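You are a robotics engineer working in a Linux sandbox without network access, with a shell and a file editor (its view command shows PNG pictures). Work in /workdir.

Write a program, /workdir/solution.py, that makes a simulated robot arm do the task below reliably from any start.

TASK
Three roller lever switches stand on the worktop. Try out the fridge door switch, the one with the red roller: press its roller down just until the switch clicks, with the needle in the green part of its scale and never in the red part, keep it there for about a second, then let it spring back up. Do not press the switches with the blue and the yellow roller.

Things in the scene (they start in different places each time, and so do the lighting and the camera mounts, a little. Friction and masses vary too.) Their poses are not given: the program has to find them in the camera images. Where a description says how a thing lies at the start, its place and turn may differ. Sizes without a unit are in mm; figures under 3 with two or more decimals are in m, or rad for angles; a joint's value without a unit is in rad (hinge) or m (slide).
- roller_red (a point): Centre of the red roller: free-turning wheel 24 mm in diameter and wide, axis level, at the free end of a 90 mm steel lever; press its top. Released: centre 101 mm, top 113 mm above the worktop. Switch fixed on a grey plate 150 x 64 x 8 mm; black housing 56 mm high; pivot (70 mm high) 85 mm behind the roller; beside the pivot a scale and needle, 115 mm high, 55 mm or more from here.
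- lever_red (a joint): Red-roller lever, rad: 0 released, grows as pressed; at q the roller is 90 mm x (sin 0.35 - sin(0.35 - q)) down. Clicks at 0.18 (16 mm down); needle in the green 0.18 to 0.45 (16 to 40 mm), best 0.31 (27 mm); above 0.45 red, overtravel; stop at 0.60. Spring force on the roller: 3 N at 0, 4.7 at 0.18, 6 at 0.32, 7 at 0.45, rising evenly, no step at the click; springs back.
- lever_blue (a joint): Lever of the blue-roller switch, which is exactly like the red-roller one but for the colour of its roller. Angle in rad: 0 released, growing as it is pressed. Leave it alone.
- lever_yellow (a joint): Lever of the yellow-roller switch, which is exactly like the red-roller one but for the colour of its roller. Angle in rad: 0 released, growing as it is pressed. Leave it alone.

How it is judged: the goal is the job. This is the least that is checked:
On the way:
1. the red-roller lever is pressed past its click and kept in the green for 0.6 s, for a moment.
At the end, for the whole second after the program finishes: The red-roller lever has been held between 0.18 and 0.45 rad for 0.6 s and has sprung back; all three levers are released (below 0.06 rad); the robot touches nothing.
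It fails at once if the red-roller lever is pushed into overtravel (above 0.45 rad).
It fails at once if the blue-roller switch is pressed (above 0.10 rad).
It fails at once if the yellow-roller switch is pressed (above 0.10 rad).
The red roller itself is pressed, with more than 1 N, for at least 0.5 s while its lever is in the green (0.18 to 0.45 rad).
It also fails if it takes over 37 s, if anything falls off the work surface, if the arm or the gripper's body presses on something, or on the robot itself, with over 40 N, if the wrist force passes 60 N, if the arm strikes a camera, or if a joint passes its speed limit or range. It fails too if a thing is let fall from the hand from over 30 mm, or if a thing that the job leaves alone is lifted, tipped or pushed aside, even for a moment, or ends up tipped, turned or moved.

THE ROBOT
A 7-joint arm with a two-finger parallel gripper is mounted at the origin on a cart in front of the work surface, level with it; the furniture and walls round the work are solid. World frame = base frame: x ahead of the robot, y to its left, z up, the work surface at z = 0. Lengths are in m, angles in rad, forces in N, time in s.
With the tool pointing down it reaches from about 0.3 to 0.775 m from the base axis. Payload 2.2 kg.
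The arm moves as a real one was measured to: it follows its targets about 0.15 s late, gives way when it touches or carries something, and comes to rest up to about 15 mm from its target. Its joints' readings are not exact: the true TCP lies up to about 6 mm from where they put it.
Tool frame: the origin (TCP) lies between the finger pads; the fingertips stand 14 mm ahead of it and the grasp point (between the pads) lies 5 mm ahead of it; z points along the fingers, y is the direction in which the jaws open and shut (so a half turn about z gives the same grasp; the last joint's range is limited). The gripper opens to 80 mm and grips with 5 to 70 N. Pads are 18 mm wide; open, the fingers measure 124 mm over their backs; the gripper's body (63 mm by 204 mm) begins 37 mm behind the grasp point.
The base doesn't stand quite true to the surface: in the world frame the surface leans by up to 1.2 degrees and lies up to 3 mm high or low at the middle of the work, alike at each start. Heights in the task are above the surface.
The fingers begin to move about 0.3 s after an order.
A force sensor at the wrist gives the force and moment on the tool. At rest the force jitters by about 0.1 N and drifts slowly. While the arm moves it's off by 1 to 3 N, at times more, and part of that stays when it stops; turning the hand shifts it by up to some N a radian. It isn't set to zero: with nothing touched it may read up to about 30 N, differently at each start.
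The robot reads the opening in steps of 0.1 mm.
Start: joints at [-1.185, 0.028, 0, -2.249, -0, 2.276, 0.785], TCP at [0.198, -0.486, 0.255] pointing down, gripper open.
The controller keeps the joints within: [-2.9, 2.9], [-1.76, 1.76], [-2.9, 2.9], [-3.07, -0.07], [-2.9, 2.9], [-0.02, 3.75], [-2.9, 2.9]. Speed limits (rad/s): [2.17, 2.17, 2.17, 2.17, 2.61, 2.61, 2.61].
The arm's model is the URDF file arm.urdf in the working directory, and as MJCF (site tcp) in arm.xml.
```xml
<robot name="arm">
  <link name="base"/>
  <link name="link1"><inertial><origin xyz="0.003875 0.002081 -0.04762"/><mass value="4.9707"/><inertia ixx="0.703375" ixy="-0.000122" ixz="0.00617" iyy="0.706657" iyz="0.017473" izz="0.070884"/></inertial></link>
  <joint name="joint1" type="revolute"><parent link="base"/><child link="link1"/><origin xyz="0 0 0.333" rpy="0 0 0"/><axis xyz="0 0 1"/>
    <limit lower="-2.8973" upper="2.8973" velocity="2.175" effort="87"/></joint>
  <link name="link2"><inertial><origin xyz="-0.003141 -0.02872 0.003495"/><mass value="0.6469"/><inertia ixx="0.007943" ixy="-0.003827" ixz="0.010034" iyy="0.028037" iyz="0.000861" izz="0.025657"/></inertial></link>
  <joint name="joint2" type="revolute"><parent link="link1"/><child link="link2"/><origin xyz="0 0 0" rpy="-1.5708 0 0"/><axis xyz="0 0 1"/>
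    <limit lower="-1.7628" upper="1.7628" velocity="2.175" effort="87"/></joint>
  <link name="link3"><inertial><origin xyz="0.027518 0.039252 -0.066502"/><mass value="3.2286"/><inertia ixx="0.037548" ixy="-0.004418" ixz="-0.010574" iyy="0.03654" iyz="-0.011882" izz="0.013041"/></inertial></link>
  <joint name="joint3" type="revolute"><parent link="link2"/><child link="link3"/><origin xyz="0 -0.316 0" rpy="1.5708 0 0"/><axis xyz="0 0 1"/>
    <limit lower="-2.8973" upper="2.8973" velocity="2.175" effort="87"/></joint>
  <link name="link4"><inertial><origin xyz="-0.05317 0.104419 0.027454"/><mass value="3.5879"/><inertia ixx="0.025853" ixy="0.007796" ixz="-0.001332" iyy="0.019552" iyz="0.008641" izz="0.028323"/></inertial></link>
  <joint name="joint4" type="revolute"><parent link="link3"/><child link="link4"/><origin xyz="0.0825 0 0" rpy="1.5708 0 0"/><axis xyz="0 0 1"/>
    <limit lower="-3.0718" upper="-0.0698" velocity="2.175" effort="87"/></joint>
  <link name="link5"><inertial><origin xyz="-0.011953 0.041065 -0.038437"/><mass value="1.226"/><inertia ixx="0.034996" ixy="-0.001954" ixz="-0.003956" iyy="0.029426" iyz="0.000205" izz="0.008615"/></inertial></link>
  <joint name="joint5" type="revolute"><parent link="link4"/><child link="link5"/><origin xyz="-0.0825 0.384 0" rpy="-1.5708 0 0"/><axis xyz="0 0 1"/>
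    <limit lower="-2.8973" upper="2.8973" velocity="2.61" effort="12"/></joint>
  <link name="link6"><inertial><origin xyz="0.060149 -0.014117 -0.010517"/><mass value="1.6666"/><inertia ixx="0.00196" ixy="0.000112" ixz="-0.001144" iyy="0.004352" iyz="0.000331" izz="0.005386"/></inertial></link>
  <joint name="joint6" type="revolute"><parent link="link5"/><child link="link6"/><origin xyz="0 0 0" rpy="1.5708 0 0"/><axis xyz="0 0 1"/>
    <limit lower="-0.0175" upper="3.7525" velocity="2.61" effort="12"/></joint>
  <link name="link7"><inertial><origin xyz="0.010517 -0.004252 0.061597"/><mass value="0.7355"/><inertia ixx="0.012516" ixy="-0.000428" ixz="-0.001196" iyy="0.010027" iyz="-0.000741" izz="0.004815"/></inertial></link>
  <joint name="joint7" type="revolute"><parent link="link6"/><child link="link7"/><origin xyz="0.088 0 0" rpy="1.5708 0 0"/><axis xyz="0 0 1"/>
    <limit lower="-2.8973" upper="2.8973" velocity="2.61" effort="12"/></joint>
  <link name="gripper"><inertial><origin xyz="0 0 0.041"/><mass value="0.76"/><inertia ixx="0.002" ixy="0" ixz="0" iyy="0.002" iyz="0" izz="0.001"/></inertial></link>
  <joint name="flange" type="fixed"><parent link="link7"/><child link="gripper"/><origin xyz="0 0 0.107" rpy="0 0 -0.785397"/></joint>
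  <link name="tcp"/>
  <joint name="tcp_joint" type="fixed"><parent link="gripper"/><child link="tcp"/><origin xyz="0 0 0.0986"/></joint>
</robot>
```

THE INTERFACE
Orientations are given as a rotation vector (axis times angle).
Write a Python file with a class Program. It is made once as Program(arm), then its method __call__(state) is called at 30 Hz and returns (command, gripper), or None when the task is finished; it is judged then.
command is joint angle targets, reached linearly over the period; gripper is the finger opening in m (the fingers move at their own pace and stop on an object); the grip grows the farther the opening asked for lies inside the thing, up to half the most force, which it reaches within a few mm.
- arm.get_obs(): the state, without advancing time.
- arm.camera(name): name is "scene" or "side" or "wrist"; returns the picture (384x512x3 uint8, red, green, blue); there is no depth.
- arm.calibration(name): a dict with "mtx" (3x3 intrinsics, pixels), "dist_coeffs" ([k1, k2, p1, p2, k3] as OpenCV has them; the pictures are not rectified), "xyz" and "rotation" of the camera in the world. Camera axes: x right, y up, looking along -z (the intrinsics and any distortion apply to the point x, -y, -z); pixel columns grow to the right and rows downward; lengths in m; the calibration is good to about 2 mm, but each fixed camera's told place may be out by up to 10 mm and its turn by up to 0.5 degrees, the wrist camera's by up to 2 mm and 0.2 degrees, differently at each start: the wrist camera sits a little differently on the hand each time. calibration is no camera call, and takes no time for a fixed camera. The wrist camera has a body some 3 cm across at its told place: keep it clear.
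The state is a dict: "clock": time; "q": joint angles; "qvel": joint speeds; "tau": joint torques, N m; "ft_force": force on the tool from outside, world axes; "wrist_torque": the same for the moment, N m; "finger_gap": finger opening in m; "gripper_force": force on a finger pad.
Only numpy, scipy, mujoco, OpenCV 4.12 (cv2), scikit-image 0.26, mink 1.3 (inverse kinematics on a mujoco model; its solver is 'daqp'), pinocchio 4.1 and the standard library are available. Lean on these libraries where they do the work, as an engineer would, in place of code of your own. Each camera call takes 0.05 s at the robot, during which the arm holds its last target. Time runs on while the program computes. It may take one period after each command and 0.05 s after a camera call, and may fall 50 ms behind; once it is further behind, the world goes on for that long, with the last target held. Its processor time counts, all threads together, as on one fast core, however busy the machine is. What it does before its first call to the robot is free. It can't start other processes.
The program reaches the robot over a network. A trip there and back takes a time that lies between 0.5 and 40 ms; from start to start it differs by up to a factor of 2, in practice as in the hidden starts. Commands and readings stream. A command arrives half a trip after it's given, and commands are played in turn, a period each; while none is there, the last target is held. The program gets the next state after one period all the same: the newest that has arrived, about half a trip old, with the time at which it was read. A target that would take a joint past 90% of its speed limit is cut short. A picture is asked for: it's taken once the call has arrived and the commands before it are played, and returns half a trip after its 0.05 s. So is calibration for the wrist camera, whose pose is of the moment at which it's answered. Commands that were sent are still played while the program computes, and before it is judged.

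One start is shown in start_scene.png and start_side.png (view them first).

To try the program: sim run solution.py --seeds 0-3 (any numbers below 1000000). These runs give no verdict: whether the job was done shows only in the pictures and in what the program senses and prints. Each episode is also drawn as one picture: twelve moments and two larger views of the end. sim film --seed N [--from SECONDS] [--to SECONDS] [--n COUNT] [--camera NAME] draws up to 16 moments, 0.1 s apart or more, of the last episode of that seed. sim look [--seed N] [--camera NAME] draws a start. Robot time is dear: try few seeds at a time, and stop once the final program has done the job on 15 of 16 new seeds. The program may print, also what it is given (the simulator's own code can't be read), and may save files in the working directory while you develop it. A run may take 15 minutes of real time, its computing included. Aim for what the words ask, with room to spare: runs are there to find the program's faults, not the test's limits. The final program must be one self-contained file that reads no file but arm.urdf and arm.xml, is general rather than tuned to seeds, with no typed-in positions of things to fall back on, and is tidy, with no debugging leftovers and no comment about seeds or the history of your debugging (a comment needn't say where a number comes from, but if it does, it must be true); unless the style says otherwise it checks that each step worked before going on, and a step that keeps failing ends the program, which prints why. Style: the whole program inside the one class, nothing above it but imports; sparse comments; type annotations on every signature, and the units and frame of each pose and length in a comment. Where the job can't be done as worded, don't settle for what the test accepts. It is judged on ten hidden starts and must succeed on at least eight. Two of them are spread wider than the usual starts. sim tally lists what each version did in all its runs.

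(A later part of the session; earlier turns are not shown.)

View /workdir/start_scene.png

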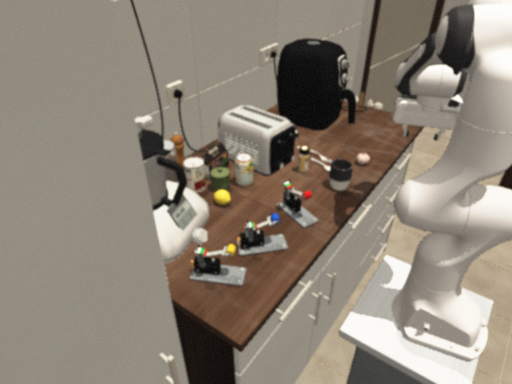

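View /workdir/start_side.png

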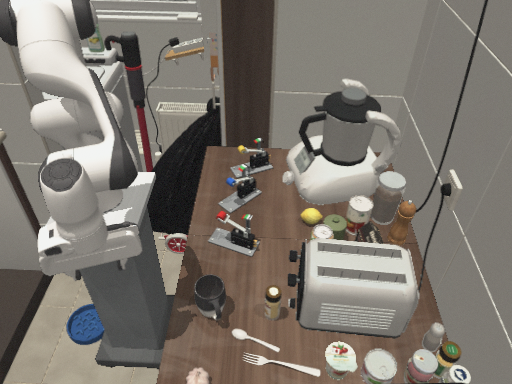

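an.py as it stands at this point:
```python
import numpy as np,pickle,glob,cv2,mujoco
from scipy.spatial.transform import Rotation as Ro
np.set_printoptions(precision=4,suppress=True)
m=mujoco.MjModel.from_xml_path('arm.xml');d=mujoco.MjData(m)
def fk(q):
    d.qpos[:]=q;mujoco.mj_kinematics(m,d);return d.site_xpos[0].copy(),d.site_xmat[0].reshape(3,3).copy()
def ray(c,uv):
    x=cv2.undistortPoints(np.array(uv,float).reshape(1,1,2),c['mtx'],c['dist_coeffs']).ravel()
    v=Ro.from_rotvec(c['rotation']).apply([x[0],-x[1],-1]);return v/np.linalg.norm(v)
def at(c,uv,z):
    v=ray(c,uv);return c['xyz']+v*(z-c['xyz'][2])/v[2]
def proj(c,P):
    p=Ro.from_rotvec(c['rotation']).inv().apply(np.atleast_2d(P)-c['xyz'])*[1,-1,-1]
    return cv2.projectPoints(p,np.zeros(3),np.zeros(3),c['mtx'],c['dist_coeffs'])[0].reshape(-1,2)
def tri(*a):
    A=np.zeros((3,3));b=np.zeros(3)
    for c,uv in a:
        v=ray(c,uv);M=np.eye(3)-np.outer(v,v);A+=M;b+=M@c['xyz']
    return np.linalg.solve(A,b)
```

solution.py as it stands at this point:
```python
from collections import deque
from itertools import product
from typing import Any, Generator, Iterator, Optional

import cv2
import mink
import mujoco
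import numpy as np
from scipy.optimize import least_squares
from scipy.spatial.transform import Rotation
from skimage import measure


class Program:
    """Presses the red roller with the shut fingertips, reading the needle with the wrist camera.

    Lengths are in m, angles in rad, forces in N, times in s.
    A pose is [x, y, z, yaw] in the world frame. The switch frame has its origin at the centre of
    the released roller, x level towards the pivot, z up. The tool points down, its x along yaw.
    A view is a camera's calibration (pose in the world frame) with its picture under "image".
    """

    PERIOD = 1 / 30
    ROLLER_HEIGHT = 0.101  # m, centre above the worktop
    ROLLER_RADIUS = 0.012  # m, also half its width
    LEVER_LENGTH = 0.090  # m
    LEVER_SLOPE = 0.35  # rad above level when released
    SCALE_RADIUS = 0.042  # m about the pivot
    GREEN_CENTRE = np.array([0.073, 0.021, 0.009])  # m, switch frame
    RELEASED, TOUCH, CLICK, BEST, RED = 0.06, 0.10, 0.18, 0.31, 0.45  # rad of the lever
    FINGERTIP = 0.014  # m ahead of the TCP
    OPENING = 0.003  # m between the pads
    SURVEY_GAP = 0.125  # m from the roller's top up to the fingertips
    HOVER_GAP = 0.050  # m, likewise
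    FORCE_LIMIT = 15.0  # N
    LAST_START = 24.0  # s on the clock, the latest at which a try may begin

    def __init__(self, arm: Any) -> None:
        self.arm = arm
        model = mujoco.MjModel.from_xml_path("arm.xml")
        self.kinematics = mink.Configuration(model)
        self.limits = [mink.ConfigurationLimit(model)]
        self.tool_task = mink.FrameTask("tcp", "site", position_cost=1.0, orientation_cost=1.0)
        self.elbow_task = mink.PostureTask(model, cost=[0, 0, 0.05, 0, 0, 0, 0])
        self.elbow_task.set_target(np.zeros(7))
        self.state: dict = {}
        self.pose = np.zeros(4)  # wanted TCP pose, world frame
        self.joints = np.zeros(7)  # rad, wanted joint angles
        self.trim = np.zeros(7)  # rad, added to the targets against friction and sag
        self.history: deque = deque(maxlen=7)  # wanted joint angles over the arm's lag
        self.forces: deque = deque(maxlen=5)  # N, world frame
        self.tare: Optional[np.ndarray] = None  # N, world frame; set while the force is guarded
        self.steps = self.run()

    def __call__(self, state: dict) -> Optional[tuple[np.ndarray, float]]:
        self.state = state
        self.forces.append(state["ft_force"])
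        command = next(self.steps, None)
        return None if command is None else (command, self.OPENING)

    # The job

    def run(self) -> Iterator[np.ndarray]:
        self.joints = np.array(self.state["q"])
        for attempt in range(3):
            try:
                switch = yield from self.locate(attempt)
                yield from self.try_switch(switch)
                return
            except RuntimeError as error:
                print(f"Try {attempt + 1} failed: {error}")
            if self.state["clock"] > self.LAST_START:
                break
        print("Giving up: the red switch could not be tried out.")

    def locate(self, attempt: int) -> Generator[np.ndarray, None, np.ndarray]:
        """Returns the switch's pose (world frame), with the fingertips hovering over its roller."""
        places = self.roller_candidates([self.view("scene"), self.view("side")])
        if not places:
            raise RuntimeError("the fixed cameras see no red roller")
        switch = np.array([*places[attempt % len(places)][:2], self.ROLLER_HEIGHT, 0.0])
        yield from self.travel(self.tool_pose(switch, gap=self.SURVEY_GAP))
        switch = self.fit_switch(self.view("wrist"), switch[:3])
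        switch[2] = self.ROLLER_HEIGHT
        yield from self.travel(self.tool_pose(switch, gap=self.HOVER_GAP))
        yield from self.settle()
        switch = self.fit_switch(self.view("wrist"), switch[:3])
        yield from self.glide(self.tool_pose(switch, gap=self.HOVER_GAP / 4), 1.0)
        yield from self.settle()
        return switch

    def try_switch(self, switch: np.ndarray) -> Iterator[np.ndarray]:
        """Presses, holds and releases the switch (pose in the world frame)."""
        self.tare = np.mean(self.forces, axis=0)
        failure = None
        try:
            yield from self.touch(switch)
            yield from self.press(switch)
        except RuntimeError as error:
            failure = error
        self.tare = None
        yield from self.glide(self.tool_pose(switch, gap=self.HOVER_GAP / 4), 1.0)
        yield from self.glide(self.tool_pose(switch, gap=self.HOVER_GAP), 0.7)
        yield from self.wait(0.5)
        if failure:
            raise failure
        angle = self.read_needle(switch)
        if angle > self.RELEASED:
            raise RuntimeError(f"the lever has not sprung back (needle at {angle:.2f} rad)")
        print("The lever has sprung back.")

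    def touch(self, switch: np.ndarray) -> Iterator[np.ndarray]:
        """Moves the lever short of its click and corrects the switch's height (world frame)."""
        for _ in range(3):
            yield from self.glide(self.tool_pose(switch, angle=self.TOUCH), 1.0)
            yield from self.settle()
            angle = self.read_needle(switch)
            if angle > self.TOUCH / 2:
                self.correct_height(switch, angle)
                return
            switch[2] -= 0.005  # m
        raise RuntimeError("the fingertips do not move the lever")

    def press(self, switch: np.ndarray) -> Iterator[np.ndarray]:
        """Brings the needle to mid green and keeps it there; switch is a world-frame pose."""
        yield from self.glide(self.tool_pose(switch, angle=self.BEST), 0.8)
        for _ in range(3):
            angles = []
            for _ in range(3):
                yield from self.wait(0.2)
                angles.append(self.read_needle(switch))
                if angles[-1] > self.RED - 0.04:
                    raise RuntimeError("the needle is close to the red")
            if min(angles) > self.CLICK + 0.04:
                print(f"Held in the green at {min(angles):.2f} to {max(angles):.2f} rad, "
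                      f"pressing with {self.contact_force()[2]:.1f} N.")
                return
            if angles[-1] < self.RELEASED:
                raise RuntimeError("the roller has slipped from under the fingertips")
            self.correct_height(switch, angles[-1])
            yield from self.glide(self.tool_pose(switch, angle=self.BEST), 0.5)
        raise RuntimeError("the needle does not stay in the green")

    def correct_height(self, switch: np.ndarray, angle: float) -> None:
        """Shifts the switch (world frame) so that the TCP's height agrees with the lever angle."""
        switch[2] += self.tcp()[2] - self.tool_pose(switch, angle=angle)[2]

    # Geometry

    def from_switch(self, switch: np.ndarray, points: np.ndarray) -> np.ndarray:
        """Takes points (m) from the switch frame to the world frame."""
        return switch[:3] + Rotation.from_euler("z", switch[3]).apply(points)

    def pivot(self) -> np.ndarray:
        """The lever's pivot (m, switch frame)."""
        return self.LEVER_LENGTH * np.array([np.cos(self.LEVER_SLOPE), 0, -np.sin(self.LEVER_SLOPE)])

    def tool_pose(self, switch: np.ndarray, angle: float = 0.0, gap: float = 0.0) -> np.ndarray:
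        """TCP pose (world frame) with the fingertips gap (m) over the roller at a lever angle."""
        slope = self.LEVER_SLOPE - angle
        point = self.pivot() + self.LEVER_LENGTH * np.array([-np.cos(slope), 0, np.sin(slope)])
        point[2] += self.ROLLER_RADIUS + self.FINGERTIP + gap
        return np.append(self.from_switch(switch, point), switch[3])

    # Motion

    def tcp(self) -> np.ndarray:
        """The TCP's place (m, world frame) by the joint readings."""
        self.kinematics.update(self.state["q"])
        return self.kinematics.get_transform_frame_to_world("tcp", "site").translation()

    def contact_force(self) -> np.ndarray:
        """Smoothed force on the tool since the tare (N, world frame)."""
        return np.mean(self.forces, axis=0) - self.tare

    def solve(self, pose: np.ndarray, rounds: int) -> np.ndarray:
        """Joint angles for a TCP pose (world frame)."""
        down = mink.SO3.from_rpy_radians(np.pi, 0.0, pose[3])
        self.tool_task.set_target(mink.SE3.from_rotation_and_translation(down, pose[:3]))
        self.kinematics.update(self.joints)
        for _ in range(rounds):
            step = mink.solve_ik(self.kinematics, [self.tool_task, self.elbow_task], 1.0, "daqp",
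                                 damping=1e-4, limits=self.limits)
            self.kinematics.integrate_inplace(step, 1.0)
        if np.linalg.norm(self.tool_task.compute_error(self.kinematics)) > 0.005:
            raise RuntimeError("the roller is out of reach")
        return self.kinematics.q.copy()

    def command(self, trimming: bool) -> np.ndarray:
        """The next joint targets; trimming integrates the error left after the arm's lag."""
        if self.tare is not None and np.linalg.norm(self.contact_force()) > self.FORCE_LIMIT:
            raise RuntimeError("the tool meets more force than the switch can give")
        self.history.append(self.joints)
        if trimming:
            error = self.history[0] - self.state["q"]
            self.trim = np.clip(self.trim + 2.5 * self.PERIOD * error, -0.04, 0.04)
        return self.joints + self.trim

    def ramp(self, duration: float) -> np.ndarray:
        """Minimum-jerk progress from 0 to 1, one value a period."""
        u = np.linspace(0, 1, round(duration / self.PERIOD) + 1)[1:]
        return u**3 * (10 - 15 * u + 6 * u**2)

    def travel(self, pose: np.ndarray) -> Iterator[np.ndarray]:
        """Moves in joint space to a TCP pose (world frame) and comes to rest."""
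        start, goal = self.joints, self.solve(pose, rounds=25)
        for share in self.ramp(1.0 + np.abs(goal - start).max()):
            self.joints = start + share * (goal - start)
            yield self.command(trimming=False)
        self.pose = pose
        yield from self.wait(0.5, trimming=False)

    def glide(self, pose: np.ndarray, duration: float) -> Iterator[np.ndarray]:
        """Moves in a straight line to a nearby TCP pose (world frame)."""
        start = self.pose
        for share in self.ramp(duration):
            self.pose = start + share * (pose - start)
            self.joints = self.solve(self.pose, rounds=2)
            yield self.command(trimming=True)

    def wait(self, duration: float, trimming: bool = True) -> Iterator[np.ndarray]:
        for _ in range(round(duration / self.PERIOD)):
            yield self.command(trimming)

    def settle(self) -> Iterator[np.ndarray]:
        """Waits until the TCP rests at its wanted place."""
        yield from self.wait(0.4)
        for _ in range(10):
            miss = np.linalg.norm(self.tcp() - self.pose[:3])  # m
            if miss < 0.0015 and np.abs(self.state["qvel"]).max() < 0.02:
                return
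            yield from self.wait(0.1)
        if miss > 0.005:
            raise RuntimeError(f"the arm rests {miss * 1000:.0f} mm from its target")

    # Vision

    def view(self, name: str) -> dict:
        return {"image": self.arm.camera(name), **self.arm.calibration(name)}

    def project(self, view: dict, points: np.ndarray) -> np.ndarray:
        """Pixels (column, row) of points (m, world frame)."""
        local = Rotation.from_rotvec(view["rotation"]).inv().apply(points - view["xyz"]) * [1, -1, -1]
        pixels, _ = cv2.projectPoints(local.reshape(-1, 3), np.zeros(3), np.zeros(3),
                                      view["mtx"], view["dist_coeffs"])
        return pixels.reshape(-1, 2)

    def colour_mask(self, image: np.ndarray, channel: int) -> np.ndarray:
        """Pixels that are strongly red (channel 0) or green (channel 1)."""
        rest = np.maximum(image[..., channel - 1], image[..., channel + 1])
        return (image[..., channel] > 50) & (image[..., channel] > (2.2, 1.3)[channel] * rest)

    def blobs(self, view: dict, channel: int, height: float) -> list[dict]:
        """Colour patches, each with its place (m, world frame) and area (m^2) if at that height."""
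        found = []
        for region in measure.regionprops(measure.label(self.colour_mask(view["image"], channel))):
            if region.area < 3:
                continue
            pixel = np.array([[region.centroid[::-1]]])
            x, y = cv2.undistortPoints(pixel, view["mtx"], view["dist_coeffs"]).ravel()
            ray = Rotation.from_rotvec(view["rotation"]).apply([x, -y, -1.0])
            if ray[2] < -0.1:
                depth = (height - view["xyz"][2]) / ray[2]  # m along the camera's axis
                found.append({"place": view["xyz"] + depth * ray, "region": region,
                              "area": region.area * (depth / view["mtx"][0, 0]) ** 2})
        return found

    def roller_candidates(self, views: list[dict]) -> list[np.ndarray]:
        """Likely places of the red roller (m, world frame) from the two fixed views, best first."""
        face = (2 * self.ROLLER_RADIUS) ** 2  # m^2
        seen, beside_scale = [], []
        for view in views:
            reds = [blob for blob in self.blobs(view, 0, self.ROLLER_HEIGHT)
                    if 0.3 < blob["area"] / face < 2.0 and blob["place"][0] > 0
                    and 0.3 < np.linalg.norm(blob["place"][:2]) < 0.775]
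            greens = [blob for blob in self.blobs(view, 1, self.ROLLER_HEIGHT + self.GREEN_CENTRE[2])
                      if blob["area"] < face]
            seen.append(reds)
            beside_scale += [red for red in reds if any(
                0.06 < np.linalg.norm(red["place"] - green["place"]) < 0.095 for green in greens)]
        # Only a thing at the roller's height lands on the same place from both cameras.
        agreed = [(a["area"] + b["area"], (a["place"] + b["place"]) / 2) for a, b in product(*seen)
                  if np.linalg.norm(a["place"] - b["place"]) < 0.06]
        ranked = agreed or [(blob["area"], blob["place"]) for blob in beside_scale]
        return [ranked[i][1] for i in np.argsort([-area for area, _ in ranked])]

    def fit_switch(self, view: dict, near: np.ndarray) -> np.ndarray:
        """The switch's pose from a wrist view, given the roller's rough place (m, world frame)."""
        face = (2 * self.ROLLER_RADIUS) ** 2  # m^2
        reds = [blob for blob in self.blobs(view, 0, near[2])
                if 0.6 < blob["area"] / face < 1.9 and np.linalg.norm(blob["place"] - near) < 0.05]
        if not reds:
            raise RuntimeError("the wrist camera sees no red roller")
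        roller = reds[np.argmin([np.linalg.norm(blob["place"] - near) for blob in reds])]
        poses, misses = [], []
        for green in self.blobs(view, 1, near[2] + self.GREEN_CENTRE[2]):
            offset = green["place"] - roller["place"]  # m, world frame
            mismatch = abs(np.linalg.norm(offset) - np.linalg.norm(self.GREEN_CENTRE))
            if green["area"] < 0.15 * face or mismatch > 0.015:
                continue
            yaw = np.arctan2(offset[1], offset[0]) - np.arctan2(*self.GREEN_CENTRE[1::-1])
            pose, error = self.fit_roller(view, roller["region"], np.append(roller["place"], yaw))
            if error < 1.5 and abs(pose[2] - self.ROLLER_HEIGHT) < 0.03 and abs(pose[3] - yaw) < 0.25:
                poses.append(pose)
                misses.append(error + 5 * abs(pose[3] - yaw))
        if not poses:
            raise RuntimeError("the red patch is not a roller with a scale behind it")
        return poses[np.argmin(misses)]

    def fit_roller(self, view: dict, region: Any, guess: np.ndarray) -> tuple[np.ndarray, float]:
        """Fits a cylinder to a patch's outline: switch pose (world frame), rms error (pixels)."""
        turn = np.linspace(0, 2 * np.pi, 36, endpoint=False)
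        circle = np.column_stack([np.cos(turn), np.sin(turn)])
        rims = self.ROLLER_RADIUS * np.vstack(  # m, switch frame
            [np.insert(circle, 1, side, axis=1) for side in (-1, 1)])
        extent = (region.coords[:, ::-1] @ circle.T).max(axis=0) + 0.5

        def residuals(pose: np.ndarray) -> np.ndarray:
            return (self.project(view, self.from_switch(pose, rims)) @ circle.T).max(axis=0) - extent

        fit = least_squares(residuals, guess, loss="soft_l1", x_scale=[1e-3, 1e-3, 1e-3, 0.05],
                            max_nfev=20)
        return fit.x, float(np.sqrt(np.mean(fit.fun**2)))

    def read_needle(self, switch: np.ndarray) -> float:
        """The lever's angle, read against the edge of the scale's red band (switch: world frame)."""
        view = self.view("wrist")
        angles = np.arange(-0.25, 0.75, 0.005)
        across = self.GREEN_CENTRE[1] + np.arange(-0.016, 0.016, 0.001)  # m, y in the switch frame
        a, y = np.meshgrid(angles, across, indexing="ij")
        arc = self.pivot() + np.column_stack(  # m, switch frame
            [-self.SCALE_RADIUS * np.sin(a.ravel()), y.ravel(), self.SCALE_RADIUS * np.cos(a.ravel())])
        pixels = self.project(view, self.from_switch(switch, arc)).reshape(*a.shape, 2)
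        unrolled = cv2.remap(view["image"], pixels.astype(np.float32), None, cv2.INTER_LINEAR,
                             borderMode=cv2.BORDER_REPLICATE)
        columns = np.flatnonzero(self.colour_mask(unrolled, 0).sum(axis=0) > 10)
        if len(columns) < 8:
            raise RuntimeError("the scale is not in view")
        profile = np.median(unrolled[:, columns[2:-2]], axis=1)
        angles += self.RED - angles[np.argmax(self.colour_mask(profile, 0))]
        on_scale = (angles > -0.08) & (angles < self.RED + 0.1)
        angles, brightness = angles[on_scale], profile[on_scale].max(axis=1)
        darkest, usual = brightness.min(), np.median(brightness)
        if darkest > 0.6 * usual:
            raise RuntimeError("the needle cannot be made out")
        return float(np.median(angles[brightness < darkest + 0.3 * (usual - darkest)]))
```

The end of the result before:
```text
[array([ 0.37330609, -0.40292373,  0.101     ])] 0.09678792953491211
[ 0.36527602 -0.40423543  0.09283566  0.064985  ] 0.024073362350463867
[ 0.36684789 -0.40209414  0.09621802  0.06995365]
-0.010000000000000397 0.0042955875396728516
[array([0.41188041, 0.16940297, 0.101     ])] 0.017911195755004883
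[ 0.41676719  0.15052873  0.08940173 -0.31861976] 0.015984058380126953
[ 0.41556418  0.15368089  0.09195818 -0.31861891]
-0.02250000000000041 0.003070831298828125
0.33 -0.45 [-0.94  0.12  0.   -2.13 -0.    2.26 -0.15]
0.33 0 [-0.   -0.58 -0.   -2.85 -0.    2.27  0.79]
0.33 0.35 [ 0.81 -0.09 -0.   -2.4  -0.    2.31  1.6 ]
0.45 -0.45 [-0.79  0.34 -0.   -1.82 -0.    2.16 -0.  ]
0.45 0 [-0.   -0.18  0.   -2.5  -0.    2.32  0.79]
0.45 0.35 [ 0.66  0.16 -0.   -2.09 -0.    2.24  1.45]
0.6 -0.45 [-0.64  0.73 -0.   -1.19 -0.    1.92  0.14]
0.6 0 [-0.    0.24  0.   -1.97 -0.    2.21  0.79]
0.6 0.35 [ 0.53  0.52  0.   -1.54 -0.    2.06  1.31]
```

```bash
cd /workdir; cat solution.py wrap.txt > dev.py; sim run dev.py --seeds 2-4
```

```text
seed 2: ran (16.91 s, 0.05 s of it while the program computed)
  peaks (forces smoothed over 0.04 s; joint_speed as a share of its limit): {'wrist_N': 8.64, 'joint_speed': 0.53}
  printed:
    cand [[0.412, 0.169, 0.101]]
    3.3 fit [ 0.4208  0.1521  0.101  -0.2958] [ 0.4174  0.152   0.0888 -0.3163] 0.33
    6.6 fit [ 0.419   0.1542  0.101  -0.3042] [ 0.4154  0.1555  0.0925 -0.3027] 0.32
    11.3 needle 0.157 zsw 0.0925 implied 0.0970 err [ 0.1 -1.2 -0.6] [-1.7 -4.4  4.5]
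    12.4 needle 0.357 zsw 0.0970 implied 0.0996 err [ 0.1 -0.2 -1.7] [-1.6 -4.9  5.8]
    12.8 needle 0.357 zsw 0.0970 implied 0.0995 err [ 0.  -0.1 -1.7] [-1.8 -5.3  6. ]
    13.1 needle 0.357 zsw 0.0970 implied 0.0995 err [ 0.1 -0.1 -1.7] [-1.9 -5.5  6. ]
    Held in the green at 0.36 to 0.36 rad, pressing with 6.0 N.
    15.5 needle -0.003 zsw 0.0970 implied 0.1516 err [-2.2 -1.   4.8] None
    The lever has sprung back.
    log 1799217194.335
seed 3: ran (15.94 s)
  peaks (forces smoothed over 0.04 s; joint_speed as a share of its limit): {'wrist_N': 7.42, 'joint_speed': 0.31}
  printed:
    cand [[0.373, -0.403, 0.101]]
    2.5 fit [ 0.3677 -0.4038  0.101   0.0856] [ 0.3657 -0.404   0.0948  0.0784] 0.3
    5.5 fit [ 0.3685 -0.4016  0.101   0.0871] [ 0.3664 -0.4019  0.0961  0.0683] 0.37
    10.5 needle 0.167 zsw 0.0961 implied 0.1010 err [ 1.5  0.6 -1. ] [-0.3  4.8  4.2]
    11.6 needle 0.320 zsw 0.1010 implied 0.1023 err [-1.5 -0.2  0.4] [-0.5  3.2  5. ]
    11.9 needle 0.320 zsw 0.1010 implied 0.1022 err [-1.4 -0.3  0.2] [-0.5  2.7  5.2]
    12.2 needle 0.320 zsw 0.1010 implied 0.1022 err [-1.4 -0.3  0.2] [-0.5  2.6  5.4]
    Held in the green at 0.32 to 0.32 rad, pressing with 5.4 N.
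    14.5 needle 0.005 zsw 0.1010 implied 0.1554 err [-2.2  2.   4. ] None
    The lever has sprung back.
    log 1799217192.521
seed 4: ran (15.36 s)
  peaks (forces smoothed over 0.04 s; joint_speed as a share of its limit): {'wrist_N': 6.62, 'joint_speed': 0.32}
  printed:
    cand [[0.455, -0.302, 0.101]]
    2.3 fit [ 0.4581 -0.3014  0.101   0.4649] [ 0.4552 -0.3014  0.09    0.4479] 0.32
    5.7 fit [ 0.4583 -0.2989  0.101   0.4686] [ 0.456  -0.3001  0.0945  0.4625] 0.34
    9.8 needle 0.192 zsw 0.0945 implied 0.1019 err [-0.2  0.8 -0.8] [-0.7  1.3  4.8]
    10.9 needle 0.332 zsw 0.1019 implied 0.1034 err [-0.9 -0.6 -0.5] [-1.6  1.7  5.5]
    11.2 needle 0.332 zsw 0.1019 implied 0.1034 err [-0.7 -0.4 -0.5] [-1.4  1.8  5.9]
    11.6 needle 0.332 zsw 0.1019 implied 0.1034 err [-0.4 -0.2 -0.5] [-1.3  1.7  5.9]
    Held in the green at 0.33 to 0.33 rad, pressing with 5.9 N.
    13.9 needle 0.010 zsw 0.1019 implied 0.1570 err [-2.3  1.5  4.2] None
    The lever has sprung back.
    log 1799217193.336
seed 2 drawn, picture: /workdir/pics/film_7_2.png
seed 3 drawn, picture: /workdir/pics/film_7_3.png
seed 4 drawn, picture: /workdir/pics/film_7_4.png
3 run
```

```bash
cd /workdir; cat > show.py <<'E'
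from an import *
import sys
rows=[]
for t in sys.argv[1:]:
  L,V,N=pickle.load(open(f'd/r_{t}.pkl','rb'))
  rows.append(np.hstack([V[i][1]['image'] for i in (3,N[0][0],N[-2][0],N[-1][0])]))
cv2.imwrite('m.png',np.vstack(rows)[...,::-1])
E
python show.py 1799217194.335 1799217192.521 1799217193.336; python -c "
from an import *
np.set_printoptions(precision=1,linewidth=150)
L,V,N=pickle.load(open('d/r_1799217194.335.pkl','rb'))
for st,q,pose,t in L[::4]:
  if st['clock']>5:
    p,R=fk(st['q']);print(round(st['clock'],2),pose[:3]*1e3,(p-pose[:3])*1e3,(fk(q)[0]-pose[:3])*1e3,R[:2,2]*1e3,st['ft_force']-L[150][0]['ft_force'])
"
```

View /workdir/m.png

```text
5.02 [417.4 152.  177. ] [-1.7  0.7 -1.2] [-0.  0.  0.] [-21.5  -7.8] [ 0.1  0.  -0. ]
5.15 [417.4 152.  177. ] [-1.7  0.7 -1.2] [-0.  0.  0.] [-21.5  -7.8] [ 0.1 -0.1  0. ]
5.28 [417.4 152.  177. ] [-1.7  0.7 -1.2] [ 0.5 -0.2  0.4] [-21.5  -7.8] [ 0.1 -0.1  0.2]
5.42 [417.4 152.  177. ] [-1.2  0.8 -1.1] [ 1.  -0.5  0.8] [-19.4  -7. ] [-0.5  0.4  0.3]
5.55 [417.4 152.  177. ] [-0.2  0.7 -0.9] [ 1.2 -0.8  1.2] [-13.8  -5. ] [-0.4  0.   0.2]
5.68 [417.4 152.  177. ] [ 0.5  0.4 -1.1] [ 1.1 -0.9  1.5] [-8.4 -3. ] [ 0.2 -0.2  0.1]
5.82 [417.4 152.  177. ] [ 0.9  0.2 -1.3] [ 0.8 -1.   1.9] [-4.1 -1.4] [-0.1 -0.2  0.1]
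5.95 [417.4 152.  177. ] [ 1.1  0.1 -1.5] [ 0.5 -1.1  2.4] [-1.7 -0.5] [-0.4 -0.1  0.2]
6.08 [417.4 152.  177. ] [ 1.2  0.2 -1.6] [ 0.1 -1.1  2.9] [-0.5 -0.1] [-0.3 -0.1  0.2]
6.22 [417.4 152.  177. ] [ 1.2  0.2 -1.6] [-0.3 -1.2  3.4] [-0.3 -0. ] [-0.1 -0.1  0.2]
6.35 [417.4 152.  177. ] [ 1.2  0.2 -1.5] [-0.7 -1.2  3.9] [-0.2  0. ] [-0.1  0.2  0.2]
6.48 [417.4 152.  177. ] [ 1.1  0.1 -1.3] [-1.1 -1.3  4.4] [0.3 0.2] [-0.2  0.1  0.3]
6.75 [417.4 152.  176.9] [ 0.5 -0.1 -0.1] [-1.4 -1.3  4.6] [2.  0.8] [0.2 0.  0. ]
6.88 [417.3 152.2 174.3] [ 0.4 -0.4  2.6] [-1.5 -1.3  4.7] [2.3 1. ] [ 0.1 -0.1  0.2]
7.02 [417.  152.7 167.3] [ 0.4 -1.   9.4] [-1.5 -1.1  4.7] [1.7 0.7] [ 0.3 -0.1  0.3]
7.15 [416.6 153.5 156.9] [-0.8 -2.4 18.2] [-1.2 -0.8  4.1] [0.4 0.3] [0.8 0.  0.8]
7.28 [416.1 154.4 145.6] [-2.7 -4.  24.5] [-0.4  0.   2.2] [2.4 1. ] [-0.3 -0.7  1.7]
7.42 [415.7 155.  136.6] [-4.  -4.4 22.9] [ 0.8  1.1 -0.6] [3.9 1.4] [-0.  -0.9  0.4]
7.55 [415.5 155.4 131.9] [-3.9 -3.3 13.7] [ 2.1  2.1 -2.8] [3.3 1.3] [ 0.5 -0.3  0.5]
7.68 [415.4 155.5 131. ] [-3.9 -2.3  1.6] [ 3.4  2.8 -3.3] [2.6 1.3] [ 0.1 -0.9 -0.2]
7.82 [415.4 155.5 131. ] [-2.8 -1.4 -5.1] [ 4.6  3.4 -2. ] [2.4 1.5] [-0.8 -0.1 -0.3]
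7.95 [415.4 155.5 131. ] [ 0.1 -0.3 -4.9] [ 4.9  3.7 -0.2] [5.4 2.6] [-0.5 -0.5 -0. ]
8.08 [415.4 155.5 131. ] [ 2.4  0.8 -3.2] [4.4 3.5 1.1] [10.1  4.4] [-0.1  0.3  0.6]
8.22 [415.4 155.5 131. ] [ 3.1  1.6 -2.6] [3.4 3.1 2. ] [11.8  5.1] [-0.2 -0.2  0.1]
8.35 [415.4 155.5 131. ] [ 3.1  2.  -2.5] [2.3 2.5 2.8] [12.   5.1] [-0.1 -0.   0.2]
8.48 [415.4 155.5 131. ] [ 3.   2.1 -2.5] [1.3 1.8 3.7] [11.9  5.1] [ 0.  -0.2  0. ]
8.62 [415.4 155.5 131. ] [ 3.   2.2 -2.5] [0.3 1.  4.5] [11.9  5.1] [-0.1 -0.2 -0. ]
8.75 [415.4 155.5 131. ] [ 3.   2.1 -2.5] [-0.7  0.3  5.4] [12.   5.2] [-0.  -0.2 -0.1]
8.88 [415.4 155.5 131. ] [ 2.6  2.  -2.2] [-1.7 -0.4  6.1] [10.1  4.4] [-0.  -0.2  0. ]
9.02 [415.4 155.5 131. ] [ 1.8  1.7 -1.3] [-2.4 -0.9  6.7] [6.2 2.9] [-0.3 -0.2  0.1]
9.15 [415.4 155.5 131. ] [ 1.1  1.4 -0.2] [-2.9 -1.4  6.9] [2.6 1.6] [ 0.2 -0.5 -0.2]
9.28 [415.3 155.5 129.8] [0.8 0.9 1.7] [-3.1 -1.8  6.9] [0.1 0.5] [ 0.1 -0.4 -0.1]
9.42 [414.9 155.6 126.6] [1.  0.3 5. ] [-3.2 -2.   6.6] [-1.4 -0.2] [-0.3 -0.2 -0. ]
9.55 [414.3 155.8 121.8] [ 1.3 -0.1  9.6] [-3.3 -2.1  5.9] [-2.2 -0.7] [ 0.2 -0.2  0. ]
9.68 [413.7 156.  116.6] [-0.4 -0.9 13.2] [-3.  -2.   4.5] [-6.6 -2.4] [ 0.6 -0.5  0.1]
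9.82 [413.2 156.2 112.5] [-3.1 -1.8 13.5] [-2.  -1.7  2.3] [-15.6  -5.9] [-0.3 -0.8 -0.5]
9.95 [412.9 156.2 110.3] [-4.5 -1.6 11.1] [-0.5 -1.2  0. ] [-21.5  -8.2] [-0.4 -0.5  3.2]
10.08 [412.9 156.3 109.9] [-4.  -1.7  7.2] [ 1.  -0.7 -2.1] [-19.4  -7.5] [-0.6 -0.8  3.8]
10.22 [412.9 156.3 109.9] [-2.8 -2.   3. ] [ 2.1 -0.1 -3.5] [-14.   -5.6] [-0.6 -1.7  4.2]
10.35 [412.9 156.3 109.9] [-1.6 -2.3  0.3] [ 2.7  0.6 -3.9] [-8.7 -3.8] [-0.9 -2.4  4.1]
10.48 [412.9 156.3 109.9] [-0.8 -2.5 -0.9] [ 3.   1.4 -3.7] [-5.2 -2.7] [-1.4 -3.3  4.2]
10.62 [412.9 156.3 109.9] [-0.3 -2.6 -1. ] [ 3.2  2.3 -3.4] [-3.4 -2.1] [-1.5 -4.1  4.4]
10.75 [412.9 156.3 109.9] [-0.3 -2.5 -0.9] [ 3.3  3.1 -3.1] [-3.  -1.9] [-1.5 -4.5  4.3]
10.88 [412.9 156.3 109.9] [-0.2 -2.5 -0.9] [ 3.3  4.  -2.8] [-2.6 -1.8] [-1.9 -5.1  4.4]
11.02 [412.9 156.3 109.9] [-0.1 -2.4 -0.8] [ 3.4  4.8 -2.5] [-2.  -1.5] [-1.8 -5.1  4.5]
11.15 [412.9 156.3 109.9] [ 0.1 -2.1 -0.7] [ 3.3  5.6 -2.2] [-0.7 -1.1] [-1.7 -4.8  4.3]
11.28 [412.9 156.3 109.9] [ 0.2 -1.3 -0.6] [ 3.3  6.1 -2. ] [ 0.6 -0.6] [-1.9 -4.6  4.8]
11.55 [412.8 156.3 109.4] [ 0.1 -1.  -0.1] [ 3.3  6.5 -1.8] [ 0.7 -0.6] [-1.8 -5.1  4.6]
11.68 [412.3 156.4 106.9] [ 0.5 -1.1  2.4] [ 3.2  6.8 -1.6] [ 0.7 -0.5] [-1.9 -5.3  4.4]
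11.82 [411.6 156.7 102.8] [ 1.3 -1.2  6.5] [ 3.1  7.1 -1.7] [ 0.6 -0.6] [-1.6 -5.3  4.8]
11.95 [410.8 156.9  98.7] [ 1.7 -1.1  9.3] [ 2.9  7.4 -2.5] [ 0.  -0.7] [-1.6 -5.1  5.7]
12.08 [410.4 157.   96.2] [ 1.4 -0.8  7.8] [ 2.6  7.5 -3.6] [-0.9 -1. ] [-1.5 -4.8  5. ]
12.22 [410.3 157.1  95.7] [ 0.8 -0.5  3.1] [ 1.9  7.5 -4.6] [-1.5 -1. ] [-1.  -5.5  5.5]
12.35 [410.3 157.1  95.7] [ 0.3 -0.3 -0.7] [ 1.5  7.5 -4.8] [-1.7 -1. ] [-1.5 -5.1  5.9]
12.62 [410.3 157.1  95.7] [ 0.  -0.1 -1.8] [ 1.5  7.6 -4.3] [-2.5 -1.2] [-1.7 -5.5  6.1]
12.75 [410.3 157.1  95.7] [ 0.  -0.2 -1.7] [ 1.5  7.6 -3.7] [-2.4 -1.2] [-1.8 -5.4  6. ]
13.03 [410.3 157.1  95.7] [ 0.1 -0.1 -1.7] [ 1.4  7.6 -3.1] [-2.3 -1.1] [-1.9 -5.7  6.2]
13.29 [410.3 157.1  95.8] [ 0.1 -0.1 -1.8] [ 1.4  7.7 -2.5] [-2. -1.] [-2.  -5.9  6.1]
13.43 [410.6 157.   98. ] [-0.2 -0.  -4. ] [ 1.4  7.7 -1.9] [-2. -1.] [-2.1 -6.   6.1]
13.56 [411.4 156.7 104.1] [ -0.9   0.3 -10. ] [ 1.5  7.7 -1.3] [-1.9 -1. ] [-2.2 -6.2  6.1]
13.69 [412.5 156.4 113.1] [ -1.5   0.8 -17.9] [1.5 7.6 0.1] [0.8 0.1] [-2.  -6.   5.2]
13.82 [413.8 156.  122.8] [  0.3   2.4 -21.5] [1.1 7.2 2.2] [13.7  5. ] [-2.1 -6.2  4.3]
13.96 [414.8 155.7 130.6] [  3.3   4.3 -18.9] [-0.4  6.   4.4] [30.8 11.6] [-1.1 -3.3  4.2]
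14.09 [415.3 155.5 134.7] [  3.4   4.7 -11.6] [-2.1  4.4  6.1] [32.  12.1] [ 0.4 -3.2  3. ]
14.22 [415.4 155.5 135.5] [ 1.9  5.2 -3.3] [-3.3  2.8  6.8] [26.2 10.2] [-0.6  0.1  0.1]
14.36 [415.4 155.5 137.4] [-0.3  4.6 -0.8] [-3.5  1.1  6.7] [16.1  6.3] [ 0.1 -0.2  0.3]
14.49 [415.4 155.5 146.2] [-2.2  3.6 -9. ] [-3.  -0.3  6.3] [6.8 2.7] [ 0.2 -0.1  0. ]
14.62 [415.4 155.5 159.2] [ -2.    2.2 -20.6] [-2.1 -1.2  6.8] [0.2 0.2] [-0.4  0.2 -0.4]
14.76 [415.4 155.5 169.5] [  0.6   1.5 -22.6] [-1.6 -1.6  8.7] [-1.7 -0.6] [-0.4  0.2 -0.2]
14.89 [415.4 155.5 172.9] [  2.9   1.3 -11.3] [-1.8 -1.9 10.6] [0.4 0.2] [0.5 0.3 0. ]
15.03 [415.4 155.5 173. ] [2.8 0.9 2.1] [-2.6 -2.2 10.5] [4.6 1.7] [-0.8 -0.9  0.9]
15.16 [415.4 155.5 173. ] [2.2 0.7 8.2] [-3.4 -2.4  8.2] [5.6 2. ] [-0.3  0.1  0.8]
15.29 [415.4 155.5 173. ] [0.6 0.  7.2] [-3.9 -2.5  5.6] [2.  0.7] [-0.3 -0.1  0.5]
15.43 [415.4 155.5 173. ] [-1.8 -0.8  5.2] [-3.5 -2.3  3.7] [-2.9 -1.2] [0.2 0.  0.4]
```

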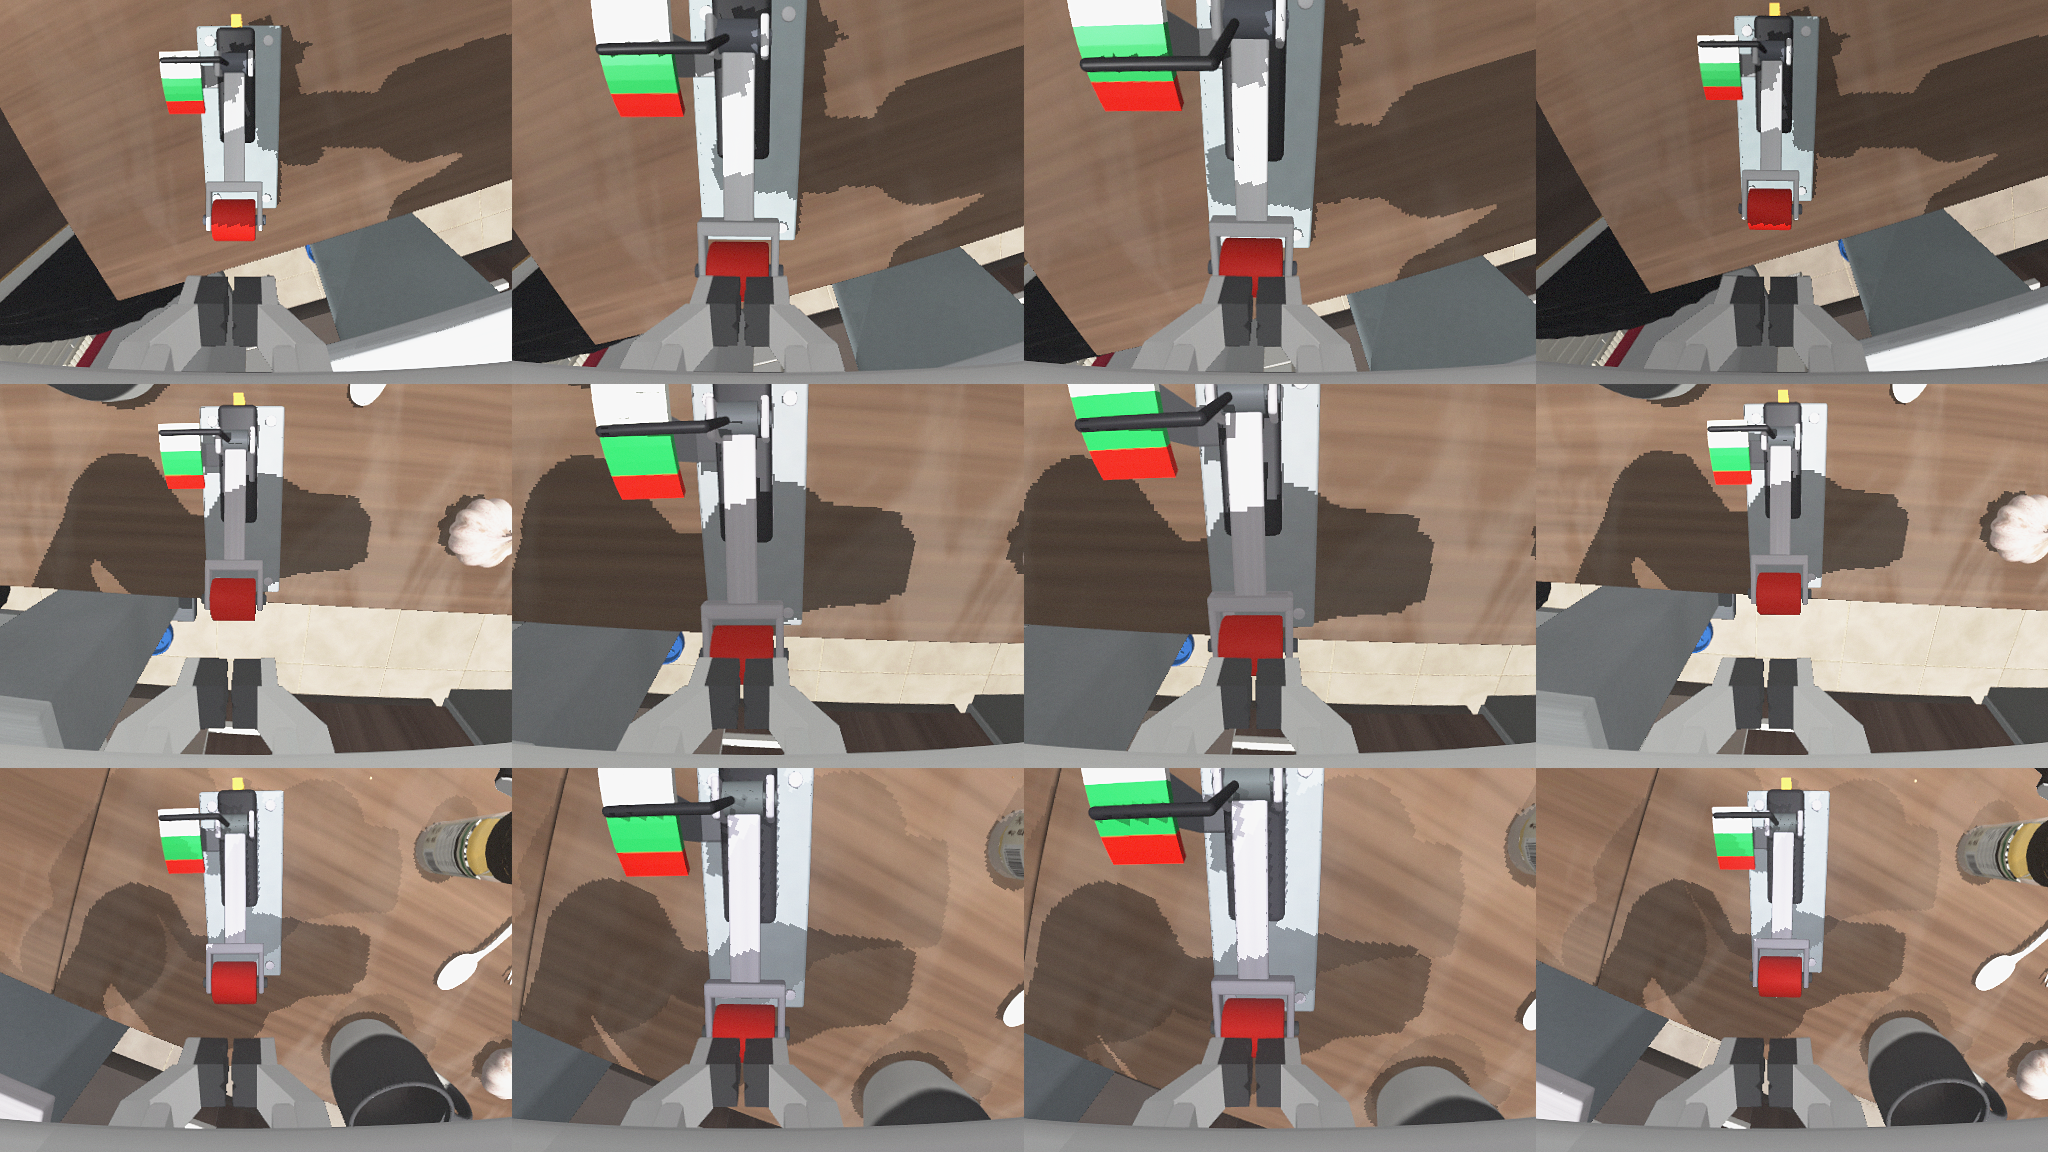

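```bash
cd /workdir; python - <<'E'
s=open('solution.py').read()
def rep(a,b):
    global s
    assert s.count(a)==1,a
    s=s.replace(a,b)
rep('''    LEVER_LENGTH =''','''    OUTLINE_RADIUS = 0.0116  # m, the same as it shows in the wrist camera's red mask
    LEVER_LENGTH =''')
rep("rims = self.ROLLER_RADIUS *","rims = self.OUTLINE_RADIUS *")
rep("deque(maxlen=7)","deque(maxlen=8)")
rep("(2.2, 1.3)","(2.2, 1.2)")
rep('''        for attempt in range(3):
            try:
                switch = yield from self.locate(attempt)
''','''        places: list[np.ndarray] = []  # m, world frame
        for attempt, yaw in enumerate((0.0, 0.4, -0.4)):
            try:
                places = places or self.roller_candidates([self.view("scene"), self.view("side")])
                if not places:
                    raise RuntimeError("the fixed cameras see no red roller")
                # A place goes to the back of the queue until the wrist camera confirms it.
                places.append(places.pop(0))
                switch = yield from self.locate(places[-1], yaw)
                places = [switch[:3].copy()]
''')
rep('''    def locate(self, attempt: int) -> Generator[np.ndarray, None, np.ndarray]:
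        """Returns the switch's pose (world frame), with the fingertips hovering over its roller."""
        places = self.roller_candidates([self.view("scene"), self.view("side")])
        if not places:
            raise RuntimeError("the fixed cameras see no red roller")
        switch = np.array([*places[attempt % len(places)][:2], self.ROLLER_HEIGHT, 0.0])
''','''    def locate(self, place: np.ndarray, yaw: float) -> Generator[np.ndarray, None, np.ndarray]:
        """Looks at a place (m, world frame), hovers over the roller and returns the switch's pose."""
        switch = np.array([place[0], place[1], self.ROLLER_HEIGHT, yaw])
''')
rep('''        yield from self.glide(self.tool_pose(switch, gap=self.HOVER_GAP / 4), 1.0)
        yield from self.settle()
''','''        yield from self.glide(self.tool_pose(switch, gap=self.READY_GAP), 1.3)
        yield from self.settle()
''')
rep("gap=self.HOVER_GAP / 4","gap=self.READY_GAP")
rep('''    FORCE_LIMIT =''','''    READY_GAP = 0.012  # m, likewise
    FORCE_LIMIT =''')
rep('''            self.trim = np.clip''','''            if self.tare is not None and self.contact_force()[2] > 2.0:
                # Friction holds the fingertips along the roller's axis: trimming would load it.
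                self.kinematics.update(self.state["q"])
                jacobian = self.kinematics.get_frame_jacobian("tcp", "site")  # tool frame
                error -= np.linalg.pinv(jacobian)[:, 1] * (jacobian[1] @ error)
            self.trim = np.clip''')
open('solution.py','w').write(s)
E
cat solution.py wrap.txt > dev.py; sim run dev.py --seeds 2,10,12,16,18 || true
```

```text
seed 2: ran (15.66 s)
  peaks (forces smoothed over 0.04 s; joint_speed as a share of its limit): {'wrist_N': 7.06, 'joint_speed': 0.53}
  printed:
    cand [[0.412, 0.169, 0.101]]
    3.2 fit [ 0.4208  0.1521  0.101  -0.2952] [ 0.4197  0.1524  0.0966 -0.3168] 0.33
    6.5 fit [ 0.4191  0.1541  0.101  -0.3037] [ 0.4175  0.1544  0.0975 -0.3107] 0.26
    10.1 needle 0.100 zsw 0.0975 implied 0.0976 err [ 1.  -0.7  0.1] [-1.1 -3.2  3.9]
    11.2 needle 0.325 zsw 0.0976 implied 0.0987 err [-0.5  0.  -0.3] [-0.7 -2.   5.6]
    11.5 needle 0.325 zsw 0.0976 implied 0.0987 err [-0.4 -0.1 -0.2] [-0.4 -1.8  5.9]
    11.9 needle 0.322 zsw 0.0976 implied 0.0985 err [-0.3 -0.1 -0.2] [-0.3 -1.7  5.9]
    Held in the green at 0.32 to 0.32 rad, pressing with 5.9 N.
    14.2 needle -0.010 zsw 0.0976 implied 0.1498 err [-2.6 -1.4  3. ] None
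    The lever has sprung back.
    log 1799217292.488
seed 10: ran (15.16 s)
  peaks (forces smoothed over 0.04 s; joint_speed as a share of its limit): {'wrist_N': 5.49, 'joint_speed': 0.31}
  printed:
    cand [[0.393, -0.28, 0.101]]
    2.3 fit [ 0.3983 -0.2965  0.101  -0.7858] [ 0.3982 -0.296   0.0999 -0.8175] 0.26
    5.5 fit [ 0.3999 -0.2943  0.101  -0.7982] [ 0.3993 -0.2943  0.1    -0.7939] 0.3
    9.6 needle 0.110 zsw 0.1000 implied 0.1006 err [ 1.  -0.9 -0.2] [-0.1 -0.7  3.3]
    10.7 needle 0.317 zsw 0.1006 implied 0.1014 err [0.1 0.7 0.2] [ 0.4 -0.2  4.8]
    11.0 needle 0.317 zsw 0.1006 implied 0.1015 err [0.1 0.7 0.2] [0.4 0.  5.4]
    11.4 needle 0.317 zsw 0.1006 implied 0.1015 err [0.1 0.6 0.2] [0.5 0.  5.4]
    Held in the green at 0.32 to 0.32 rad, pressing with 5.4 N.
    13.7 needle -0.000 zsw 0.1006 implied 0.1540 err [-2.2  1.3  3.4] None
    The lever has sprung back.
    log 1799217292.853
seed 12: ran (15.49 s)
  peaks (forces smoothed over 0.04 s; joint_speed as a share of its limit): {'wrist_N': 6.86, 'joint_speed': 0.29}
  printed:
    cand [[0.378, -0.324, 0.101]]
    2.4 fit [ 0.3827 -0.3251  0.101  -0.2485] [ 0.382  -0.3249  0.0985 -0.2708] 0.36
    5.7 fit [ 0.3831 -0.3226  0.101  -0.2587] [ 0.3832 -0.3231  0.1011 -0.2622] 0.31
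    9.9 needle 0.105 zsw 0.1011 implied 0.1007 err [ 1.6  0.9 -0.9] [0.7 1.6 3.6]
    11.0 needle 0.312 zsw 0.1007 implied 0.1015 err [-1.2  2.1  0.6] [0.5 2.  4.9]
    11.4 needle 0.312 zsw 0.1007 implied 0.1014 err [-1.1  2.1  0.5] [0.6 2.3 5.1]
    11.7 needle 0.310 zsw 0.1007 implied 0.1011 err [-1.1  2.1  0.5] [0.7 2.3 5.1]
    Held in the green at 0.31 to 0.31 rad, pressing with 5.1 N.
    14.0 needle -0.005 zsw 0.1007 implied 0.1538 err [-2.1  2.1  3.5] None
    The lever has sprung back.
    log 1799217293.746
seed 16: ran (16.19 s)
  peaks (forces smoothed over 0.04 s; joint_speed as a share of its limit): {'wrist_N': 6.35, 'joint_speed': 0.53}
  printed:
    cand [[0.441, 0.202, 0.101]]
    3.3 fit [0.4475 0.2001 0.101  0.866 ] [0.4469 0.1996 0.0969 0.8589] 0.36
    6.6 fit [0.4464 0.2017 0.101  0.8777] [0.4462 0.2008 0.099  0.872 ] 0.35
    10.6 needle 0.102 zsw 0.0990 implied 0.0987 err [ 0.3  1.3 -0.5] [-1.1  1.4  3.6]
    11.7 needle 0.322 zsw 0.0987 implied 0.1000 err [-1.1  0.   0.1] [-0.9  0.8  4.8]
    12.1 needle 0.322 zsw 0.0987 implied 0.1000 err [-1.1  0.1  0.1] [-1.   1.1  5.3]
    12.4 needle 0.322 zsw 0.0987 implied 0.1000 err [-1.1  0.   0.1] [-1.1  1.1  5.4]
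    Held in the green at 0.32 to 0.32 rad, pressing with 5.4 N.
    14.7 needle -0.005 zsw 0.0987 implied 0.1514 err [-2.7 -0.7  3.1] None
    The lever has sprung back.
    log 1799217298.184
seed 18: ran (23.54 s)
  peaks (forces smoothed over 0.04 s; joint_speed as a share of its limit): {'wrist_N': 15.62, 'joint_speed': 0.55}
  printed:
    cand [[0.499, 0.287, 0.101]]
    3.4 fit [ 0.51    0.2715  0.101  -0.6418] [ 0.5101  0.272   0.1007 -0.6626] 0.31
    Try 1 failed: the arm rests 6 mm from its target
    9.6 fit [ 0.5103  0.2709  0.101  -0.6366] [ 0.5102  0.2712  0.0994 -0.6731] 0.27
    13.6 fit [ 0.5081  0.2735  0.101  -0.6465] [ 0.5077  0.2732  0.1005 -0.6318] 0.36
    18.0 needle 0.075 zsw 0.1005 implied 0.0993 err [0.4 0.4 1. ] [5.9 1.2 3.8]
    19.1 needle 0.320 zsw 0.0993 implied 0.1002 err [0.4 1.1 0.1] [6.1 1.7 5.7]
    19.4 needle 0.320 zsw 0.0993 implied 0.1002 err [0.4 1.1 0.1] [5.7 1.2 6. ]
    19.8 needle 0.315 zsw 0.0993 implied 0.0998 err [0.4 1.2 0.1] [5.5 0.8 6. ]
    Held in the green at 0.31 to 0.32 rad, pressing with 6.0 N.
    22.1 needle -0.005 zsw 0.0993 implied 0.1547 err [-0.3 -0.   5.9] None
    The lever has sprung back.
    log 1799217335.581
seed 2 drawn, picture: /workdir/pics/film_12_2.png
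seed 10 drawn, picture: /workdir/pics/film_12_10.png
seed 12 drawn, picture: /workdir/pics/film_12_12.png
seed 16 drawn, picture: /workdir/pics/film_12_16.png
seed 18 drawn, picture: /workdir/pics/film_12_18.png
5 run
```

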